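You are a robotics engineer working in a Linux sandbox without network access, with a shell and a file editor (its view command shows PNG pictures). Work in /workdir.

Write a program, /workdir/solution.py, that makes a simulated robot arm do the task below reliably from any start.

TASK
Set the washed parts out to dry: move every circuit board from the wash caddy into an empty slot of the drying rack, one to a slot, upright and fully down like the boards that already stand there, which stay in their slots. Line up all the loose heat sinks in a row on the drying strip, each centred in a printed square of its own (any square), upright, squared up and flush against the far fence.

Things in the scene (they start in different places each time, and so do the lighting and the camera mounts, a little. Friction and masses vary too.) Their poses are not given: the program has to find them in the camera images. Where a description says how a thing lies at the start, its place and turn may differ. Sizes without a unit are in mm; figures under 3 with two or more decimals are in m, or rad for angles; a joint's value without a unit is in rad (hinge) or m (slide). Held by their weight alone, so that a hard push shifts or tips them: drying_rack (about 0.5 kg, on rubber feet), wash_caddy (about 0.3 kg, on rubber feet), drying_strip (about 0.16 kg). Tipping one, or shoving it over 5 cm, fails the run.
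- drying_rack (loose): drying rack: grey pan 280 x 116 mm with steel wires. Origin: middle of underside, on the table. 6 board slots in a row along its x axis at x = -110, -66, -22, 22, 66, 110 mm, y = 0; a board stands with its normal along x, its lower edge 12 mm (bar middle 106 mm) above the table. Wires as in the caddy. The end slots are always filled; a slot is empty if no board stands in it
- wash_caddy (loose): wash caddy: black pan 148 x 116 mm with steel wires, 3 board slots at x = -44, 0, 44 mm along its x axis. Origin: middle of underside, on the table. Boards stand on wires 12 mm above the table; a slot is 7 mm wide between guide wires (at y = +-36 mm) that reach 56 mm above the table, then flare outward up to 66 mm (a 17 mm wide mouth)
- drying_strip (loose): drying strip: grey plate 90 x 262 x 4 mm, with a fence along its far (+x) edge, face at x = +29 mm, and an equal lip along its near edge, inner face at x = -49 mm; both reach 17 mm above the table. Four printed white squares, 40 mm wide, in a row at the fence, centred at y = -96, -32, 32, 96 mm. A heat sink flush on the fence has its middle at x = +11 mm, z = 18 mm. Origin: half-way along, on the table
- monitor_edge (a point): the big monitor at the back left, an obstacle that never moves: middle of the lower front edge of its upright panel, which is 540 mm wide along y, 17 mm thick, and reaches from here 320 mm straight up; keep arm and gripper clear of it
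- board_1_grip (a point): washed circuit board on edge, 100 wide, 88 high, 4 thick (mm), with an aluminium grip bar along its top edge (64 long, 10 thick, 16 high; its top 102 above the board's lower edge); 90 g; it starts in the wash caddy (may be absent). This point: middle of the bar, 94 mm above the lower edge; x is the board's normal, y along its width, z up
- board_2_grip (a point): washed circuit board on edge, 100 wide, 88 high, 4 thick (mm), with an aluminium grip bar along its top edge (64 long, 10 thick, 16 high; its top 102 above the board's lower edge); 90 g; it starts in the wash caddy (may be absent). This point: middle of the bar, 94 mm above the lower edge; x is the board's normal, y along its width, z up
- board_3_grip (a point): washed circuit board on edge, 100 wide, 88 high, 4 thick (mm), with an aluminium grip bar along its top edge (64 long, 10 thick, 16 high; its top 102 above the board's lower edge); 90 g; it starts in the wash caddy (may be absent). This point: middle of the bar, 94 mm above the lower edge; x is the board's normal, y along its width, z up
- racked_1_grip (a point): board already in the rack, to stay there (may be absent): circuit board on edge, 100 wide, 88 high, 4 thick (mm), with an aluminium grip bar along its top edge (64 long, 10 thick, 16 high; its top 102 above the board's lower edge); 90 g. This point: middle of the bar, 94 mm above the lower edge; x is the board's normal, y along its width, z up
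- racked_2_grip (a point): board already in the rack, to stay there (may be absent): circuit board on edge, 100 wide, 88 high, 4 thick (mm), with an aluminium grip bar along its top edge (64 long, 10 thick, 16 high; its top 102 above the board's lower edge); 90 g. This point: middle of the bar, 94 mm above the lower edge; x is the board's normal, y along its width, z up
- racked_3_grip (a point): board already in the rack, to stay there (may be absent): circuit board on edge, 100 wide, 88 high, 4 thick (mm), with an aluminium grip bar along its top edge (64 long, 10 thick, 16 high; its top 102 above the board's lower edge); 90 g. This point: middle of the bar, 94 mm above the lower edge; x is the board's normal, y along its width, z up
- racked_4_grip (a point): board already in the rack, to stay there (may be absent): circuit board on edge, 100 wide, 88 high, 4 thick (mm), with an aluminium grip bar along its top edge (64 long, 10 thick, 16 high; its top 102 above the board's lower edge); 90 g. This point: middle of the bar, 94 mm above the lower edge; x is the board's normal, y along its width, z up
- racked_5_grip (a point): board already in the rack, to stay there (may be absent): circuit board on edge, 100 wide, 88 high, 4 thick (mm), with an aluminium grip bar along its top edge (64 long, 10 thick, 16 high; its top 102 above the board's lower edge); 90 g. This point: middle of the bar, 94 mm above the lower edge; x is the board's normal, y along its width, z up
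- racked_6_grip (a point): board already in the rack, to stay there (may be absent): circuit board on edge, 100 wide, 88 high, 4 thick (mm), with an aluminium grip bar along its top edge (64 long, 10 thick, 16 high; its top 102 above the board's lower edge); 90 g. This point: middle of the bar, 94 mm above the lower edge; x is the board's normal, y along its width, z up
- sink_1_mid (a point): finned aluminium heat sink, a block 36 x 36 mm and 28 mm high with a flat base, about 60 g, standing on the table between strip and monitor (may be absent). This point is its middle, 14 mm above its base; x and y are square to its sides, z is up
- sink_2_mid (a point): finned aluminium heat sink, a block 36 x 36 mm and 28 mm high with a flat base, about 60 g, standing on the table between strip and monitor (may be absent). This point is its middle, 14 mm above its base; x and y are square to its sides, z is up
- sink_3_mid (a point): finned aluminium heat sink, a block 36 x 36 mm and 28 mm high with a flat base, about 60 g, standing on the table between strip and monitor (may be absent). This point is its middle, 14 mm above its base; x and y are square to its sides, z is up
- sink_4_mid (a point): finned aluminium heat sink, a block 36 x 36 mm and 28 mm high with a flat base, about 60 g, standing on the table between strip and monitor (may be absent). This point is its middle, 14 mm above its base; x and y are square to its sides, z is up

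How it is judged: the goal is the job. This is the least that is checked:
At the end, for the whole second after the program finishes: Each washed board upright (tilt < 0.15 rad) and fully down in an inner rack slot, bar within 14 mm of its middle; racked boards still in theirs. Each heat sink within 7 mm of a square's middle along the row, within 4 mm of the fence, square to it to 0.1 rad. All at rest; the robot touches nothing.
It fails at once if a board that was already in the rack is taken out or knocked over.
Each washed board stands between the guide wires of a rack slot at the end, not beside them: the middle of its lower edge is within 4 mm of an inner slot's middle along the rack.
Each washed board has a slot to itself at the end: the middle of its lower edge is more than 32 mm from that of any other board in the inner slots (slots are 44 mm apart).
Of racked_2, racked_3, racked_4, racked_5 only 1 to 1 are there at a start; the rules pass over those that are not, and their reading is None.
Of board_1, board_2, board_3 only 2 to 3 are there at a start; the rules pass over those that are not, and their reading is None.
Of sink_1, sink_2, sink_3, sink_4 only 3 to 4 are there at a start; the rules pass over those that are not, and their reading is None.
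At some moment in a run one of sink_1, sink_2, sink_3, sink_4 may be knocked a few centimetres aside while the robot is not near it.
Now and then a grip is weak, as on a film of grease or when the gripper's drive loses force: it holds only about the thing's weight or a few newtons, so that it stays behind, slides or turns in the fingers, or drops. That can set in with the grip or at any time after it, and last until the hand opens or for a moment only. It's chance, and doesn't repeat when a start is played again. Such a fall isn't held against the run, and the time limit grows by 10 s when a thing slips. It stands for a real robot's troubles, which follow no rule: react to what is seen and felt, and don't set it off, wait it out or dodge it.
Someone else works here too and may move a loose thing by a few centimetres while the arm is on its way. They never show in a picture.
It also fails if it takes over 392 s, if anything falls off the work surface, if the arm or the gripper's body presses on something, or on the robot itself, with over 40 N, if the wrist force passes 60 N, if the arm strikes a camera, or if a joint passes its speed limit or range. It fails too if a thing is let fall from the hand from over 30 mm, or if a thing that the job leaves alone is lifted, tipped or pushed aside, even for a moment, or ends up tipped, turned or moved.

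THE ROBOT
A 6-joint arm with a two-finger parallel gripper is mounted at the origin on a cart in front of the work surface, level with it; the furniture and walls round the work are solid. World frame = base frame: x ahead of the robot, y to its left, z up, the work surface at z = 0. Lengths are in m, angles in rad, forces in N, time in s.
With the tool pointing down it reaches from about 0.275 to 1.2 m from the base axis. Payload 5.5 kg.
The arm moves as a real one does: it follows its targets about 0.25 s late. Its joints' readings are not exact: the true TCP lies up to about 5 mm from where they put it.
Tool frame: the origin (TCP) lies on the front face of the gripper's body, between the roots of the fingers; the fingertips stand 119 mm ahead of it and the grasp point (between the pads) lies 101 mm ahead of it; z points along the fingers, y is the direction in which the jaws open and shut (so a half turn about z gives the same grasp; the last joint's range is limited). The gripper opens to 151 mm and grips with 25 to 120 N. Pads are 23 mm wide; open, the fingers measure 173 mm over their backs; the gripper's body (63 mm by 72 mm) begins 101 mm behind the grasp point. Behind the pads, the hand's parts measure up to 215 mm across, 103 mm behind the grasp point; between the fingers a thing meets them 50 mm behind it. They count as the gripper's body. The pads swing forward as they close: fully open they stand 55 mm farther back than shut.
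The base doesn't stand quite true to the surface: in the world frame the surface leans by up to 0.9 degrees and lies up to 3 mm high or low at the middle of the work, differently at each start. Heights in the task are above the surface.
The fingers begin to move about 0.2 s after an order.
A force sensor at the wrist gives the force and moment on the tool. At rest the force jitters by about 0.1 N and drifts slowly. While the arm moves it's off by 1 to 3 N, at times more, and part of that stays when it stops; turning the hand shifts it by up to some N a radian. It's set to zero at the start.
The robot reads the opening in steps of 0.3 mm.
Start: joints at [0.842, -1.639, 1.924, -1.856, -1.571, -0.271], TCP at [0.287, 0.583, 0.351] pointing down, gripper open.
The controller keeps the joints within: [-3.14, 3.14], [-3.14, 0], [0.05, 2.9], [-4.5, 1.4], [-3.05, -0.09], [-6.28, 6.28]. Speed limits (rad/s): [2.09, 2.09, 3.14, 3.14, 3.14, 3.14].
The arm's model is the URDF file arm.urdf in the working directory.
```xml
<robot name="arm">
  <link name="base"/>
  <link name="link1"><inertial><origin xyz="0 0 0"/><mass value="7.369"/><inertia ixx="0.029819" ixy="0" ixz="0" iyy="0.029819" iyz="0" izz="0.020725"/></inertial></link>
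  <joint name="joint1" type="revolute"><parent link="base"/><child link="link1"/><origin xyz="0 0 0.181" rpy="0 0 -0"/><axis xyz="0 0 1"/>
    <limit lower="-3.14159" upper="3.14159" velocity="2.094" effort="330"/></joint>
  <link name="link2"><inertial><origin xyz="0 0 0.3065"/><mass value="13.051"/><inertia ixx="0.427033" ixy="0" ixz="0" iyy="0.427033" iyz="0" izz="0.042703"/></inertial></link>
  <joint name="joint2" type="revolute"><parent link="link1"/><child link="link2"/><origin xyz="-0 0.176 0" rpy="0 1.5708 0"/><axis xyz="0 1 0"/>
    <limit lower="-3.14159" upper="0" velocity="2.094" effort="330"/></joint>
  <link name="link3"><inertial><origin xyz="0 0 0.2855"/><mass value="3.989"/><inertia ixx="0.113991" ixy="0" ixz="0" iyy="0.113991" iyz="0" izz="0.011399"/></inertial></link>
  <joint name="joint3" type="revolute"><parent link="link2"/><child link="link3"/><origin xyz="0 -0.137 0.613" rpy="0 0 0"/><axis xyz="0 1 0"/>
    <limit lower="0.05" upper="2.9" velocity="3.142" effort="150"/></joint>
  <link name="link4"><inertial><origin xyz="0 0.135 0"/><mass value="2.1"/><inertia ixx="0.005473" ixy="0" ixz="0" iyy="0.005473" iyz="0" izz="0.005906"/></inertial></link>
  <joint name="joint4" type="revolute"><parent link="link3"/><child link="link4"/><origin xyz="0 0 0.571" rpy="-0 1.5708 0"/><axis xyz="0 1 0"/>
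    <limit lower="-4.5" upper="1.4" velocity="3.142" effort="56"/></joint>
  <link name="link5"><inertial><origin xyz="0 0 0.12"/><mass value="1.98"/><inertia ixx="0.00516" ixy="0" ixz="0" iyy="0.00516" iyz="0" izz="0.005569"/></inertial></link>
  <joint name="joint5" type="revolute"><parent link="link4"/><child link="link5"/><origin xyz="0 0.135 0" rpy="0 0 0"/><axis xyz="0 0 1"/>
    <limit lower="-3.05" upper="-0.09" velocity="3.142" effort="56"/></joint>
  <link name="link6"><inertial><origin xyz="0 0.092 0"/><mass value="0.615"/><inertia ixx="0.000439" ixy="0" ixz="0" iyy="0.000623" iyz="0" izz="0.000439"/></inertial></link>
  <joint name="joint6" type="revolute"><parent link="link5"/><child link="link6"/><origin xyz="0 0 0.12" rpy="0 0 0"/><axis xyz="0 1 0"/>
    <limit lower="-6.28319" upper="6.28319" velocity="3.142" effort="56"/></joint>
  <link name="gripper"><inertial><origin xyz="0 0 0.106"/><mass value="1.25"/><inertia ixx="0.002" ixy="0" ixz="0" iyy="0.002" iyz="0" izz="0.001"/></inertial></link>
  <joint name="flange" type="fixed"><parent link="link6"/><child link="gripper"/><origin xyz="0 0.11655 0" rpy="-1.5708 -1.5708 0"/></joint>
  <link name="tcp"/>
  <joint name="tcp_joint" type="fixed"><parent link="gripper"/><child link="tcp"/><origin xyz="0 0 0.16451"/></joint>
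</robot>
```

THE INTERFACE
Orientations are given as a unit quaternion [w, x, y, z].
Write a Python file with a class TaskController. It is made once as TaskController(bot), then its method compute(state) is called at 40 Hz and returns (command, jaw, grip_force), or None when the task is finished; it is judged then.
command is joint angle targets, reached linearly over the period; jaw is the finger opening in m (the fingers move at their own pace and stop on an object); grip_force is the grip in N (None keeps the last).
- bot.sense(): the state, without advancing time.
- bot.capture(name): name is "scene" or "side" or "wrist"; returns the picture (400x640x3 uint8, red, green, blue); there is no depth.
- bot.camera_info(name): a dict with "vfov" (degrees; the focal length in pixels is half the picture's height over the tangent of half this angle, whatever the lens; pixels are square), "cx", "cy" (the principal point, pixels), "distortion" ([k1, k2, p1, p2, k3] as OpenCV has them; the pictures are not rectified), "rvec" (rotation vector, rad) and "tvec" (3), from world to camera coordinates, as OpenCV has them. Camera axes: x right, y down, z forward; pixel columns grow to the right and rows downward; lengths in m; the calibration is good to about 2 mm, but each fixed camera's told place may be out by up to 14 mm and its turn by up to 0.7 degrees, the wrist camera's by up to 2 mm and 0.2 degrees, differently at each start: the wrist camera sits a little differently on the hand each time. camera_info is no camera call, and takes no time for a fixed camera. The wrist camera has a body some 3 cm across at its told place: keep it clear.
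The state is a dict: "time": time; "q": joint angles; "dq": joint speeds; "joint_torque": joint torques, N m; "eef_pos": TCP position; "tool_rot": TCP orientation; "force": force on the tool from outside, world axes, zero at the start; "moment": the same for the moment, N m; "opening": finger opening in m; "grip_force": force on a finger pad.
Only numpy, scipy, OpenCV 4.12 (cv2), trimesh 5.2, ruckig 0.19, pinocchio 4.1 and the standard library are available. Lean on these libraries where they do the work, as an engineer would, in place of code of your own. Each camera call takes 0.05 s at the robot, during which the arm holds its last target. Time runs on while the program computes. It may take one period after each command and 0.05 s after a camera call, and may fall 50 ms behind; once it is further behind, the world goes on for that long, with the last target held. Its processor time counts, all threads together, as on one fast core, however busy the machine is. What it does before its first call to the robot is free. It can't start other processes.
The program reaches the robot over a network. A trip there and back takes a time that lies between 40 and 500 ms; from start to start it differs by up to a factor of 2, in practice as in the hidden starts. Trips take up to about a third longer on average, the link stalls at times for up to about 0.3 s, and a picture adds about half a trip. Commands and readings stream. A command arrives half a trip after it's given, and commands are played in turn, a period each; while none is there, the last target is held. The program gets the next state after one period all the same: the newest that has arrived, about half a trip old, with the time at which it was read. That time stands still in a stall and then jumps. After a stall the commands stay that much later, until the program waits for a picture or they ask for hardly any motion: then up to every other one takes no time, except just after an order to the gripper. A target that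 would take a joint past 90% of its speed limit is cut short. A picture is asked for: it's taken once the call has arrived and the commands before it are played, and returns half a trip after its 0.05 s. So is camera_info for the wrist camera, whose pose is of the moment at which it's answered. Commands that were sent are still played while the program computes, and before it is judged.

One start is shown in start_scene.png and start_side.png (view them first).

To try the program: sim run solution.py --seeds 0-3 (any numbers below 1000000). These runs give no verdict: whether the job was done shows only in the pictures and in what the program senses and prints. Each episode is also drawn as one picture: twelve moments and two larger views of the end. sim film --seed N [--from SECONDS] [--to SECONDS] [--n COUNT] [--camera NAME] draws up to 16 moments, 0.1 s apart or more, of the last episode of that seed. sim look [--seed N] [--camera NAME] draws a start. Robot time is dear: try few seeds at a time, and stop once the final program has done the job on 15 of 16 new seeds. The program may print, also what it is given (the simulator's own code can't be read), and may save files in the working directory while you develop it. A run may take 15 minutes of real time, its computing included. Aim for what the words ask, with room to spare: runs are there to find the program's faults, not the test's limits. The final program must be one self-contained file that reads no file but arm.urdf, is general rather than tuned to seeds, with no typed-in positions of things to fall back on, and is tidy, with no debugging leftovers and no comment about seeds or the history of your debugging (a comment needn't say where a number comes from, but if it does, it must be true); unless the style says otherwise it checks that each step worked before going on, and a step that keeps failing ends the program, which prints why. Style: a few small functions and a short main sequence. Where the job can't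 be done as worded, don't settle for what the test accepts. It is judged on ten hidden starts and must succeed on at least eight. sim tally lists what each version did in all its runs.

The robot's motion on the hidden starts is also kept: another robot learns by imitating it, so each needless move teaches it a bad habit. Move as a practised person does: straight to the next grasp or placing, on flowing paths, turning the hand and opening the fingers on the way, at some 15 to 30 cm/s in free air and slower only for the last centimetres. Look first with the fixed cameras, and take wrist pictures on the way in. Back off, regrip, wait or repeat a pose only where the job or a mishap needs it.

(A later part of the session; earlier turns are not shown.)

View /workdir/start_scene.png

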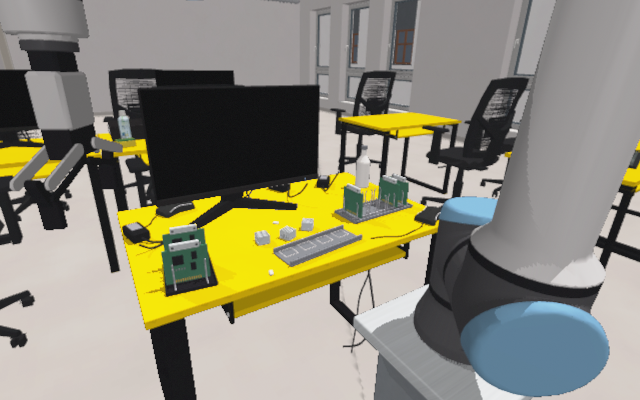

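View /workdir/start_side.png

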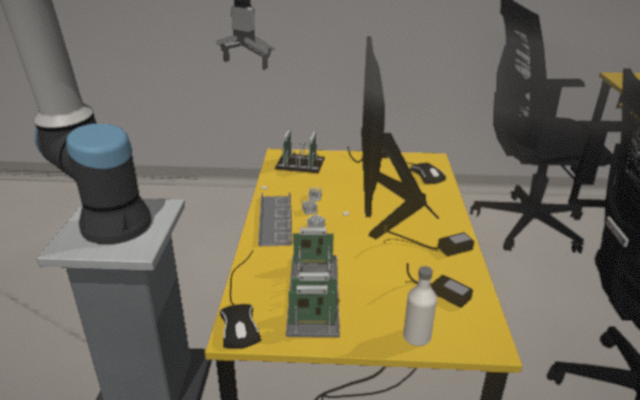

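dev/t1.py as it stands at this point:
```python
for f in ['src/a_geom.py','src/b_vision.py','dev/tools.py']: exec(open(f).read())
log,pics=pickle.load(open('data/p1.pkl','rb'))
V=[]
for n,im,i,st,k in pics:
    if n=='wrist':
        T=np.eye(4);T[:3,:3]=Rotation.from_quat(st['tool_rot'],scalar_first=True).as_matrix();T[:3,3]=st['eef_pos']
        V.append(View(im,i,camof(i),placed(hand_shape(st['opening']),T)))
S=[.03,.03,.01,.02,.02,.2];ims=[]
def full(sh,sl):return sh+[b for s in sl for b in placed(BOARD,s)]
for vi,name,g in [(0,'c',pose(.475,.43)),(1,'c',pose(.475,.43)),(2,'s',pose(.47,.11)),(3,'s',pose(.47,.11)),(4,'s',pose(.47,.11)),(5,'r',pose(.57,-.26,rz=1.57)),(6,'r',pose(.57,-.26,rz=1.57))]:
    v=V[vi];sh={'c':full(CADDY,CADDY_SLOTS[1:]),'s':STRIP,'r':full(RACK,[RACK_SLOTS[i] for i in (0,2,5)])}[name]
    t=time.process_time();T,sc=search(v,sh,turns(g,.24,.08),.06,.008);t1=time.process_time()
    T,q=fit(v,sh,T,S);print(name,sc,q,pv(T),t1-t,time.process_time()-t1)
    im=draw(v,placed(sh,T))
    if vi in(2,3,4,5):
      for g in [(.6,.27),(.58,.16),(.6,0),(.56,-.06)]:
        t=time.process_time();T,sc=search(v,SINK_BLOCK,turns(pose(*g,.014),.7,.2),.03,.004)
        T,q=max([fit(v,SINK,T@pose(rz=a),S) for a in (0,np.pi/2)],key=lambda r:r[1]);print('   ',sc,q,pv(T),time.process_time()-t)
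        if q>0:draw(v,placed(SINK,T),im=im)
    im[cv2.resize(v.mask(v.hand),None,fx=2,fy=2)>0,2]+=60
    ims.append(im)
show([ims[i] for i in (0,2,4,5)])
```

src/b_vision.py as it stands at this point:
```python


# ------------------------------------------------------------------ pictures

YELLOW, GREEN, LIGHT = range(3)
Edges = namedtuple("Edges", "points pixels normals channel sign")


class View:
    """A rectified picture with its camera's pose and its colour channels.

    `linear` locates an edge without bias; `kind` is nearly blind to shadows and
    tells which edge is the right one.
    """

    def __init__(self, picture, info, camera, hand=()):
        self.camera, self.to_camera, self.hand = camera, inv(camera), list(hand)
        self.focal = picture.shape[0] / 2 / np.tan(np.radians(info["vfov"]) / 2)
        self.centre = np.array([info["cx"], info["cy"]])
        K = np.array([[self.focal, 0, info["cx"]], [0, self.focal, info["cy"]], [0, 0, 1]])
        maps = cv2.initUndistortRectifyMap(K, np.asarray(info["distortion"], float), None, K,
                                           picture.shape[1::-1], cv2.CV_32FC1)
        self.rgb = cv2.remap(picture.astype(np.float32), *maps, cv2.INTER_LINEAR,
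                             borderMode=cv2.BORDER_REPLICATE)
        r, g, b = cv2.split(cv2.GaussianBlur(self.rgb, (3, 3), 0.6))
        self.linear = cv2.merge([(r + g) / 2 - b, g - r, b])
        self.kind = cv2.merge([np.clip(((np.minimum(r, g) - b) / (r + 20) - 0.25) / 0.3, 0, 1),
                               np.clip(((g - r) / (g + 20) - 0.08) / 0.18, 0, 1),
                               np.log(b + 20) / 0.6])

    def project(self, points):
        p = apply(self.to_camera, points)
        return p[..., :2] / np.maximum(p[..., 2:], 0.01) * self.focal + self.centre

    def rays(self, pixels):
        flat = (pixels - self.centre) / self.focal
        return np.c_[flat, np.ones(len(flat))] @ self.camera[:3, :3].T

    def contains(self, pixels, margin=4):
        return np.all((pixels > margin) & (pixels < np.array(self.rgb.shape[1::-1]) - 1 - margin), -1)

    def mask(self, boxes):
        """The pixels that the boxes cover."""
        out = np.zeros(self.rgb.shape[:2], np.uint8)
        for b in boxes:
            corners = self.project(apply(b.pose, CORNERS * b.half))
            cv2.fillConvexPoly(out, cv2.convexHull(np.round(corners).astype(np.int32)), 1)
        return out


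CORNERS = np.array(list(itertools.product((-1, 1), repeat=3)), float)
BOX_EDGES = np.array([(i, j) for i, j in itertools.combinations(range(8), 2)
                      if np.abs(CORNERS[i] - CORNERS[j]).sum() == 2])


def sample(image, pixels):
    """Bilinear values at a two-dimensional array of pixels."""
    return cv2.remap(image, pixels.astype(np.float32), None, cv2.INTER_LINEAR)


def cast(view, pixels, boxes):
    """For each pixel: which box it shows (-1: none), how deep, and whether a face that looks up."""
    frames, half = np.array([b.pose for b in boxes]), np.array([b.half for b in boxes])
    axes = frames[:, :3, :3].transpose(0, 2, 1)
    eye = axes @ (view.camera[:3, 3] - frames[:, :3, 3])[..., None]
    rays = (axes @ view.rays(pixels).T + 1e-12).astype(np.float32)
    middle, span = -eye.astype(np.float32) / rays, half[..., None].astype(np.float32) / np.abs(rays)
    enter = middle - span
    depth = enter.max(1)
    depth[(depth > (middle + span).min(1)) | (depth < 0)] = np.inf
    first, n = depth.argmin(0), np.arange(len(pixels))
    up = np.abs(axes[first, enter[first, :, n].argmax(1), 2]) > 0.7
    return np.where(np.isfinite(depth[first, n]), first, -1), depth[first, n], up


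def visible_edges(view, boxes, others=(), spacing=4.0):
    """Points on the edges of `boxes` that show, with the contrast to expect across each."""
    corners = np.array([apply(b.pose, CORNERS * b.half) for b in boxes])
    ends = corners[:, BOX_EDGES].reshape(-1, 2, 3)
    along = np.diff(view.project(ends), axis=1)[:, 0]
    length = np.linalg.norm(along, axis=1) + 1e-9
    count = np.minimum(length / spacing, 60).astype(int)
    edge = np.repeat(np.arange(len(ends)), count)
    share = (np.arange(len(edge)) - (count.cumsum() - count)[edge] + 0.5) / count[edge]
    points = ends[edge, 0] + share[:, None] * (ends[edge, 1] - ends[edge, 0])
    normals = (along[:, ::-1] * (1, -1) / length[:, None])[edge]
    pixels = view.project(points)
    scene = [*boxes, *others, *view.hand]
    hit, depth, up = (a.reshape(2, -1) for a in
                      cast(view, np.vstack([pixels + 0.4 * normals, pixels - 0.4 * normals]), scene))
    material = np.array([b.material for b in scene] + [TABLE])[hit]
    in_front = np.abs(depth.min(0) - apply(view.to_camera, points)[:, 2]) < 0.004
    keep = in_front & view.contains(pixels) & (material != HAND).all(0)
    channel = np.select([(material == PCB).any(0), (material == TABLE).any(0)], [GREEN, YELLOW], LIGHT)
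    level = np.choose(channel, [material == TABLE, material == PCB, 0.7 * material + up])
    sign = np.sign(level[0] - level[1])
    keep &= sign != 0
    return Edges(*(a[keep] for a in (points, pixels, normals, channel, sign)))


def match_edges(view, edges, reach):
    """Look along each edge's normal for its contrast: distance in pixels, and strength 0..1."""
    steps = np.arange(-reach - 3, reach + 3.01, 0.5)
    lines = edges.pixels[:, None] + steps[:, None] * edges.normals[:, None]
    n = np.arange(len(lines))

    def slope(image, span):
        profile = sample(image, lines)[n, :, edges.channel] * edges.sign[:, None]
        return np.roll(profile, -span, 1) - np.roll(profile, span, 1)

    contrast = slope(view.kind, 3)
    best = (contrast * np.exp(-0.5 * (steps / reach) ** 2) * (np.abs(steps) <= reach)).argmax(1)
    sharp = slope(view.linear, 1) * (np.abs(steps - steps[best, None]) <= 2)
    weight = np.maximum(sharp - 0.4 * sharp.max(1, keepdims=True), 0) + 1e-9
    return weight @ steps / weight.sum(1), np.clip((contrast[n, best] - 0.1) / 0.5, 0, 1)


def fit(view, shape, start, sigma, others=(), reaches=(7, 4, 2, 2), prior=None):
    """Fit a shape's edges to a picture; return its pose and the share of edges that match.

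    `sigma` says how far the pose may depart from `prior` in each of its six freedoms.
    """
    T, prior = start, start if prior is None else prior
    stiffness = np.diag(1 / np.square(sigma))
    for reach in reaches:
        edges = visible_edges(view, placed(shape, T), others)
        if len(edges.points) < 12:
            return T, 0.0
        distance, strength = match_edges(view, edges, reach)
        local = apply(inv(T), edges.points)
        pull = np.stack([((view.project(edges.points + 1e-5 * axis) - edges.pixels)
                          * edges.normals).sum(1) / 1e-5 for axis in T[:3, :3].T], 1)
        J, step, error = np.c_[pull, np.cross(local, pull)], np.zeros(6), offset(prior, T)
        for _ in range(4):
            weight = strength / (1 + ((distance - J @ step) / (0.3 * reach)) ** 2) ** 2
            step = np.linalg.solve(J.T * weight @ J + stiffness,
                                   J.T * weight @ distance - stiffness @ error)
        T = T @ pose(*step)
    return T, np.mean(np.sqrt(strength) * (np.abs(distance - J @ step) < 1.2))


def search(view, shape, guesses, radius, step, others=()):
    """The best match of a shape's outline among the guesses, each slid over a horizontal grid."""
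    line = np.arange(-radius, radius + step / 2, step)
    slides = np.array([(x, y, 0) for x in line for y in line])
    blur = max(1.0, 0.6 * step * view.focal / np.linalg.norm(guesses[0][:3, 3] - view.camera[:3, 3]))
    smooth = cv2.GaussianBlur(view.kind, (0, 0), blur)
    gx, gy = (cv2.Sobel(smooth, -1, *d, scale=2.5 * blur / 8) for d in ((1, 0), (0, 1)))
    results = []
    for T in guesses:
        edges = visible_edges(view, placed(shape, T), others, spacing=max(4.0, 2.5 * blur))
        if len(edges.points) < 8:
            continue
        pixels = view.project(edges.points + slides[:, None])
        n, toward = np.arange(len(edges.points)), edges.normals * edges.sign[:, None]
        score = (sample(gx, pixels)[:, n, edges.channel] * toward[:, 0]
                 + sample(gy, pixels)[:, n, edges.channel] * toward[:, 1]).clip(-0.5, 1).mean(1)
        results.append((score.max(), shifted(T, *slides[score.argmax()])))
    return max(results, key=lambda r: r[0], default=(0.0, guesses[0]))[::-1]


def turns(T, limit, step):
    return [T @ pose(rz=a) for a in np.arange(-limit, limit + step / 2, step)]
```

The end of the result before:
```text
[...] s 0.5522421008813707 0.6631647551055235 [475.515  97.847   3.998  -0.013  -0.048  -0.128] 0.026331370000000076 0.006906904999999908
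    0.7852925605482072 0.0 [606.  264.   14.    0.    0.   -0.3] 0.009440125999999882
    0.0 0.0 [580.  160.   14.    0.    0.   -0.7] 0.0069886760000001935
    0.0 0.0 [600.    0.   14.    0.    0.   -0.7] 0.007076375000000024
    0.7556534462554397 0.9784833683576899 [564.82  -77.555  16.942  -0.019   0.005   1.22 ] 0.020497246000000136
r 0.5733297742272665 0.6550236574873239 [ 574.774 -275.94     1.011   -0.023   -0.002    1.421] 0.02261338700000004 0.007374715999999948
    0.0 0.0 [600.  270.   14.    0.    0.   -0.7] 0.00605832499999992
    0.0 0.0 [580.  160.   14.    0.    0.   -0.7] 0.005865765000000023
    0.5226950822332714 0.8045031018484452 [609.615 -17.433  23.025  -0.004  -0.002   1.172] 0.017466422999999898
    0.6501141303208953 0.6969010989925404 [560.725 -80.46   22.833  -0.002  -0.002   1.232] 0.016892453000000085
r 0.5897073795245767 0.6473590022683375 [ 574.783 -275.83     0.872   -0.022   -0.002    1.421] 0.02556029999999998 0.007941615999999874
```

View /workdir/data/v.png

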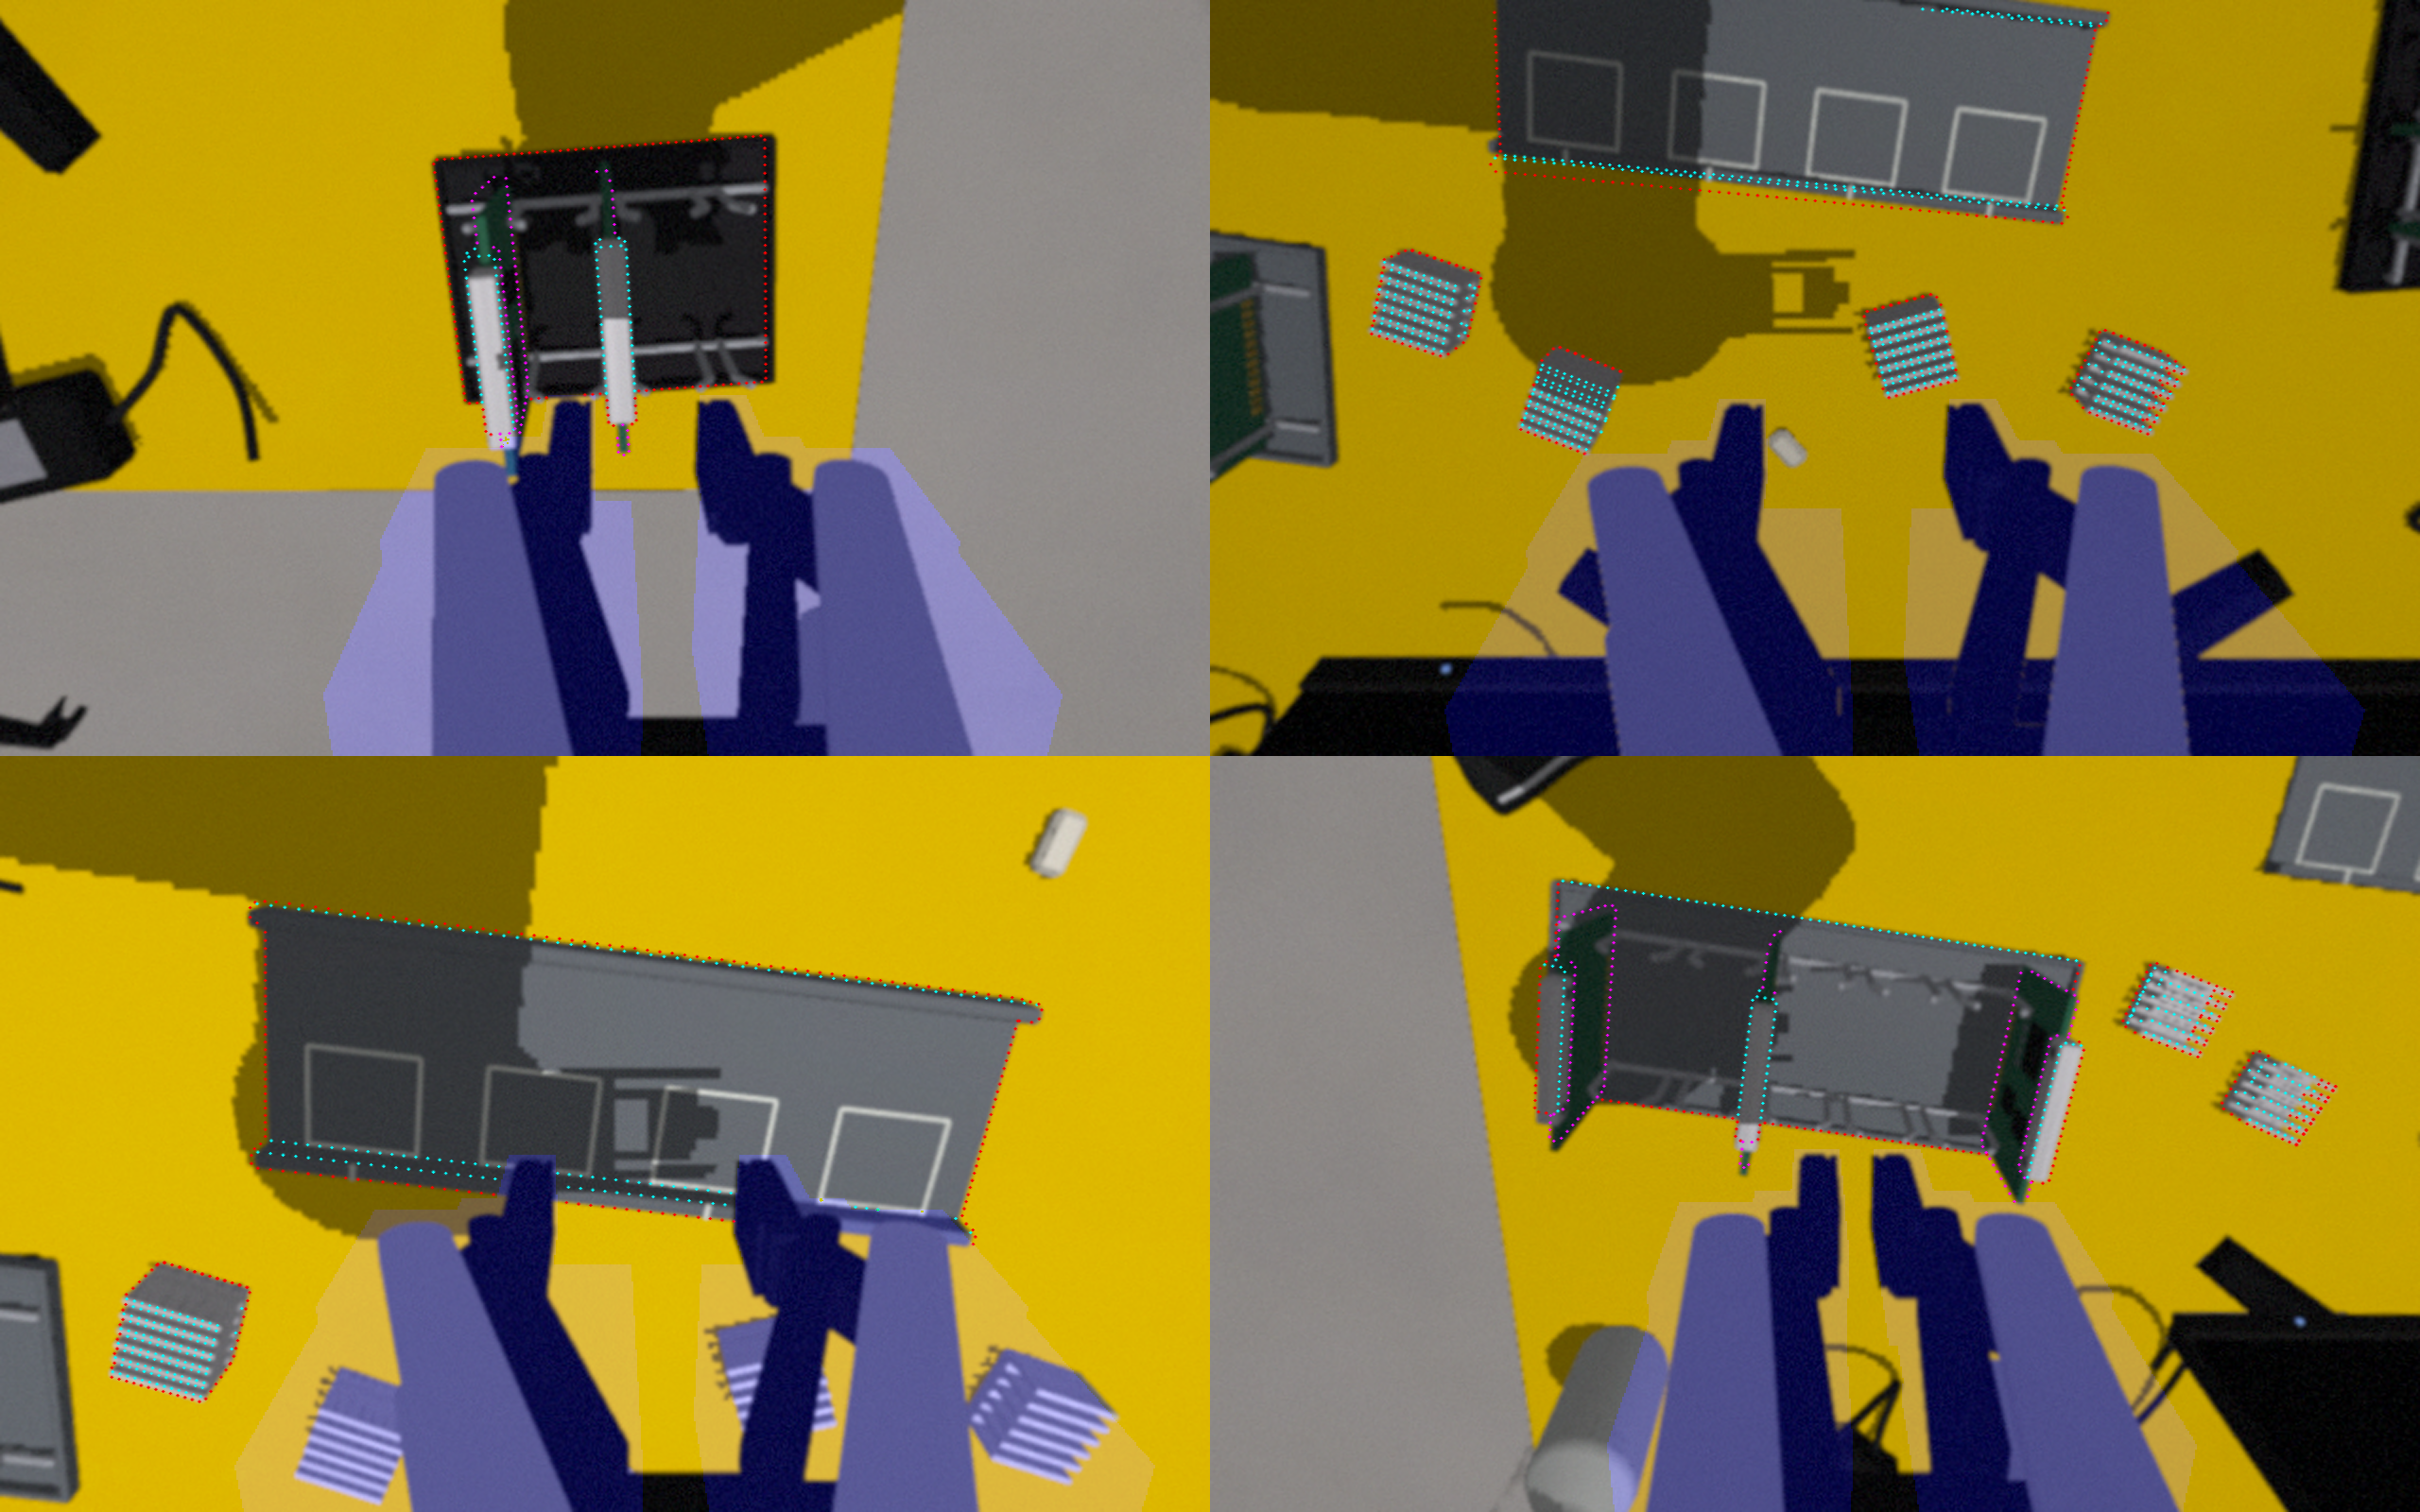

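```bash
cd /workdir; cat >> src/a_geom.py <<'E'


def blinds(boxes, margin):
    """Enlarged boxes behind which a fit does not look for edges."""
    return [Box(b.pose, b.half + margin, HIDDEN) for b in boxes]
E
sed -i 's/HAND/HIDDEN/g' src/*.py; sed -i 's/reaches=(7, 4, 2, 2)/reaches=(10, 6, 3, 2, 2)/' src/b_vision.py
cat > dev/t1.py <<'E'
for f in ['src/a_geom.py','src/b_vision.py','dev/tools.py']: exec(open(f).read())
log,pics=pickle.load(open('data/p1.pkl','rb'))
V=[]
for n,im,i,st,k in pics:
    if n=='wrist':
        T=np.eye(4);T[:3,:3]=Rotation.from_quat(st['tool_rot'],scalar_first=True).as_matrix();T[:3,3]=st['eef_pos']
        V.append(View(im,i,camof(i),placed(hand_shape(st['opening']),T)))
S=[.03,.03,.01,.02,.02,.2];ims=[]
def full(sh,sl):return sh+[b for s in sl for b in placed(BOARD,s)]
def rms(v,sh,T,o=()):
    e=visible_edges(v,placed(sh,T),o);d,s=match_edges(v,e,2);return np.sqrt(np.average(np.minimum(d**2,1),weights=s))
for h in (3,4,6,8,10):
  for vi,g,sl,sh in [(0,pose(.485,.42,rz=.07),CADDY_SLOTS[1:],[box(BLACK, (-74, 74), (-58, 58), (0, h))]),(1,pose(.485,.42,rz=.07),CADDY_SLOTS[1:],[box(BLACK, (-74, 74), (-58, 58), (0, h))]),(5,pose(.575,-.276,rz=1.42),[RACK_SLOTS[i] for i in (0,2,5)],[box(GREY, (-140, 140), (-58, 58), (0, h))])]:
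    v=V[vi];o=blinds(placed(full([],sl),g),.006)
    T,q=fit(v,sh,g,S,o);print(h,vi,q,rms(v,sh,T,o),pv(T))
    if h==6:
        im=draw(v,placed(sh,T),o)
        for s in sl:
            B,q=fit(v,BOARD,T@s,[.005,.01,.005,.02,.05,.03],placed(sh,T));print('     ',q,pv(inv(T@s)@B));draw(v,placed(BOARD,B),placed(sh,T),im=im)
        ims.append(im)
def strip(t,c,w,lw):
    sh=[box(GREY, xs, (-131, 131), (0, top)) for xs, top in (((-49, 29), 4), ((29, 29+t), 17), ((-49-t, -49), 17))]
    for y in (-96,-32,32,96):
        for s in(-1,1):
            sh+=[box(WHITE,(c+s*w-lw,c+s*w+lw),(y-w,y+w),(4,4.2)),box(WHITE,(c-w,c+w),(y+s*w-lw,y+s*w+lw),(4,4.2))]
    return sh
for p in [(6,9,20,1),(6,7,20,1),(6,8,20,1),(6,8,19,1),(6,8,20,.75),(5,8,20,1),(6,7,20,.75),(6,6,20,.75)]:
  for vi in (2,3,4):
    v=V[vi];sh=strip(*p);T,q=fit(v,sh,pose(.477,.097,.003,rz=-.125),S);print(p,vi,'%.2f %.2f'%(q,rms(v,sh,T)),pv(T))
    if p==(6,8,20,1):ims.append(draw(v,placed(sh,T)))
show([ims[i] for i in (0,2,4,5)])
E
python dev/t1.py
```

View /workdir/data/v.png

```text
3 0 0.9006622516556292 0.40153907650846715 [483.73  419.385  20.179  -0.002  -0.003   0.069]
3 1 0.9393939393939394 0.3526337399363402 [482.502 419.717  11.304   0.006  -0.001   0.069]
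3 5 0.9876543209876543 0.2265061741578018 [ 573.677 -278.269    7.801   -0.011   -0.001    1.422]
4 0 0.9002481032573502 0.3960039852154177 [483.699 419.626  19.019  -0.008  -0.001   0.069]
4 1 0.9393939393939394 0.3570187383343236 [482.487 419.754  10.22    0.006  -0.001   0.069]
4 5 0.9876543209876543 0.228360917499833 [ 573.775 -278.518    6.292   -0.015   -0.001    1.422]
6 0 0.8995460638038217 0.38439725648525525 [483.695 419.698  17.031  -0.006  -0.002   0.069]
      0.896551724137931 [-0.682 -7.262 -1.27   0.002 -0.009  0.   ]
      0.7157310225425391 [-1.798  2.71  -3.361  0.005 -0.026 -0.005]
6 1 0.9107697367466485 0.36081833456025386 [482.225 420.315   6.788   0.002   0.      0.07 ]
      0.9577464788732394 [ 0.966 -3.186 -0.114 -0.    -0.016 -0.002]
      0.7627244680666377 [ 0.567  3.639  0.542  0.001 -0.01   0.001]
6 5 0.9876543209876543 0.21768574466544846 [ 574.051 -278.847    3.335   -0.017    0.       1.421]
      0.7661251145624792 [ 2.691 -5.244 -3.338 -0.002  0.033  0.003]
      0.7386617455926644 [ 3.052 -1.75   1.01  -0.003 -0.009  0.003]
      0.7692350413487455 [ 3.814 -0.821 -5.308 -0.005 -0.029 -0.005]
8 0 0.8995515762098101 0.37014078760276664 [483.715 419.78   15.167  -0.002  -0.002   0.069]
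8 1 0.910660087022078 0.359547107958879 [482.238 420.299   4.882   0.001   0.      0.07 ]
8 5 0.9805825242718447 0.4081963273495997 [ 573.639 -277.891    3.543   -0.001    0.002    1.421]
10 0 0.8861994348424279 0.36457306048407045 [483.739 419.853  13.321   0.003  -0.003   0.069]
10 1 0.9106098216067944 0.3591087584238469 [482.255 420.282   2.976   0.      0.      0.07 ]
10 5 0.9876543209876543 0.24530855552640926 [ 574.451 -279.628   -2.327   -0.033   -0.       1.422]
(6, 9, 20, 1) 2 0.60 0.69 [477.97   95.977   2.871   0.001  -0.008  -0.122]
(6, 9, 20, 1) 3 0.63 0.64 [477.33   97.256   4.63   -0.     -0.004  -0.132]
(6, 9, 20, 1) 4 0.59 0.70 [476.624  97.2     3.898   0.004   0.013  -0.133]
(6, 7, 20, 1) 2 0.67 0.67 [476.854  95.929   3.055   0.008  -0.022  -0.121]
(6, 7, 20, 1) 3 0.67 0.53 [477.27   97.182   4.564  -0.001  -0.015  -0.121]
(6, 7, 20, 1) 4 0.62 0.61 [476.466  97.221   3.864  -0.003  -0.034  -0.123]
(6, 8, 20, 1) 2 0.55 0.73 [477.842  95.996   3.037  -0.001   0.001  -0.109]
(6, 8, 20, 1) 3 0.74 0.43 [476.306  97.299   4.539  -0.001  -0.017  -0.122]
(6, 8, 20, 1) 4 0.65 0.63 [476.323  97.208   3.364  -0.001  -0.017  -0.123]
(6, 8, 19, 1) 2 0.55 0.77 [477.297  95.429   3.072   0.018  -0.004  -0.117]
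(6, 8, 19, 1) 3 0.61 0.66 [477.929  97.922   1.259  -0.045  -0.088  -0.123]
(6, 8, 19, 1) 4 0.46 0.76 [476.249  96.21    4.531  -0.     -0.01   -0.121]
(6, 8, 20, 0.75) 2 0.49 0.79 [477.422  95.713   2.21    0.008  -0.001  -0.112]
(6, 8, 20, 0.75) 3 0.70 0.65 [476.406  97.06    3.62    0.004  -0.016  -0.121]
(6, 8, 20, 0.75) 4 0.60 0.73 [476.528  97.182   2.874  -0.     -0.017  -0.123]
(5, 8, 20, 1) 2 0.51 0.73 [478.999  95.83    2.895   0.001  -0.005  -0.123]
(5, 8, 20, 1) 3 0.76 0.45 [476.26   97.321   5.146  -0.001   0.045  -0.122]
(5, 8, 20, 1) 4 0.65 0.61 [475.634  97.297   4.101  -0.004  -0.026  -0.121]
(6, 7, 20, 0.75) 2 0.50 0.69 [476.649  95.61    2.795   0.015  -0.031  -0.121]
(6, 7, 20, 0.75) 3 0.65 0.71 [476.963  96.935   3.782   0.006  -0.028  -0.123]
(6, 7, 20, 0.75) 4 0.56 0.73 [476.08   96.817   3.687   0.009  -0.053  -0.118]
(6, 6, 20, 0.75) 2 0.39 0.79 [477.525  95.458   3.071   0.017  -0.009  -0.12 ]
(6, 6, 20, 0.75) 3 0.58 0.75 [478.007  96.814   3.881   0.005  -0.007  -0.122]
(6, 6, 20, 0.75) 4 0.49 0.77 [476.358  97.356   4.554  -0.009  -0.069  -0.119]
```

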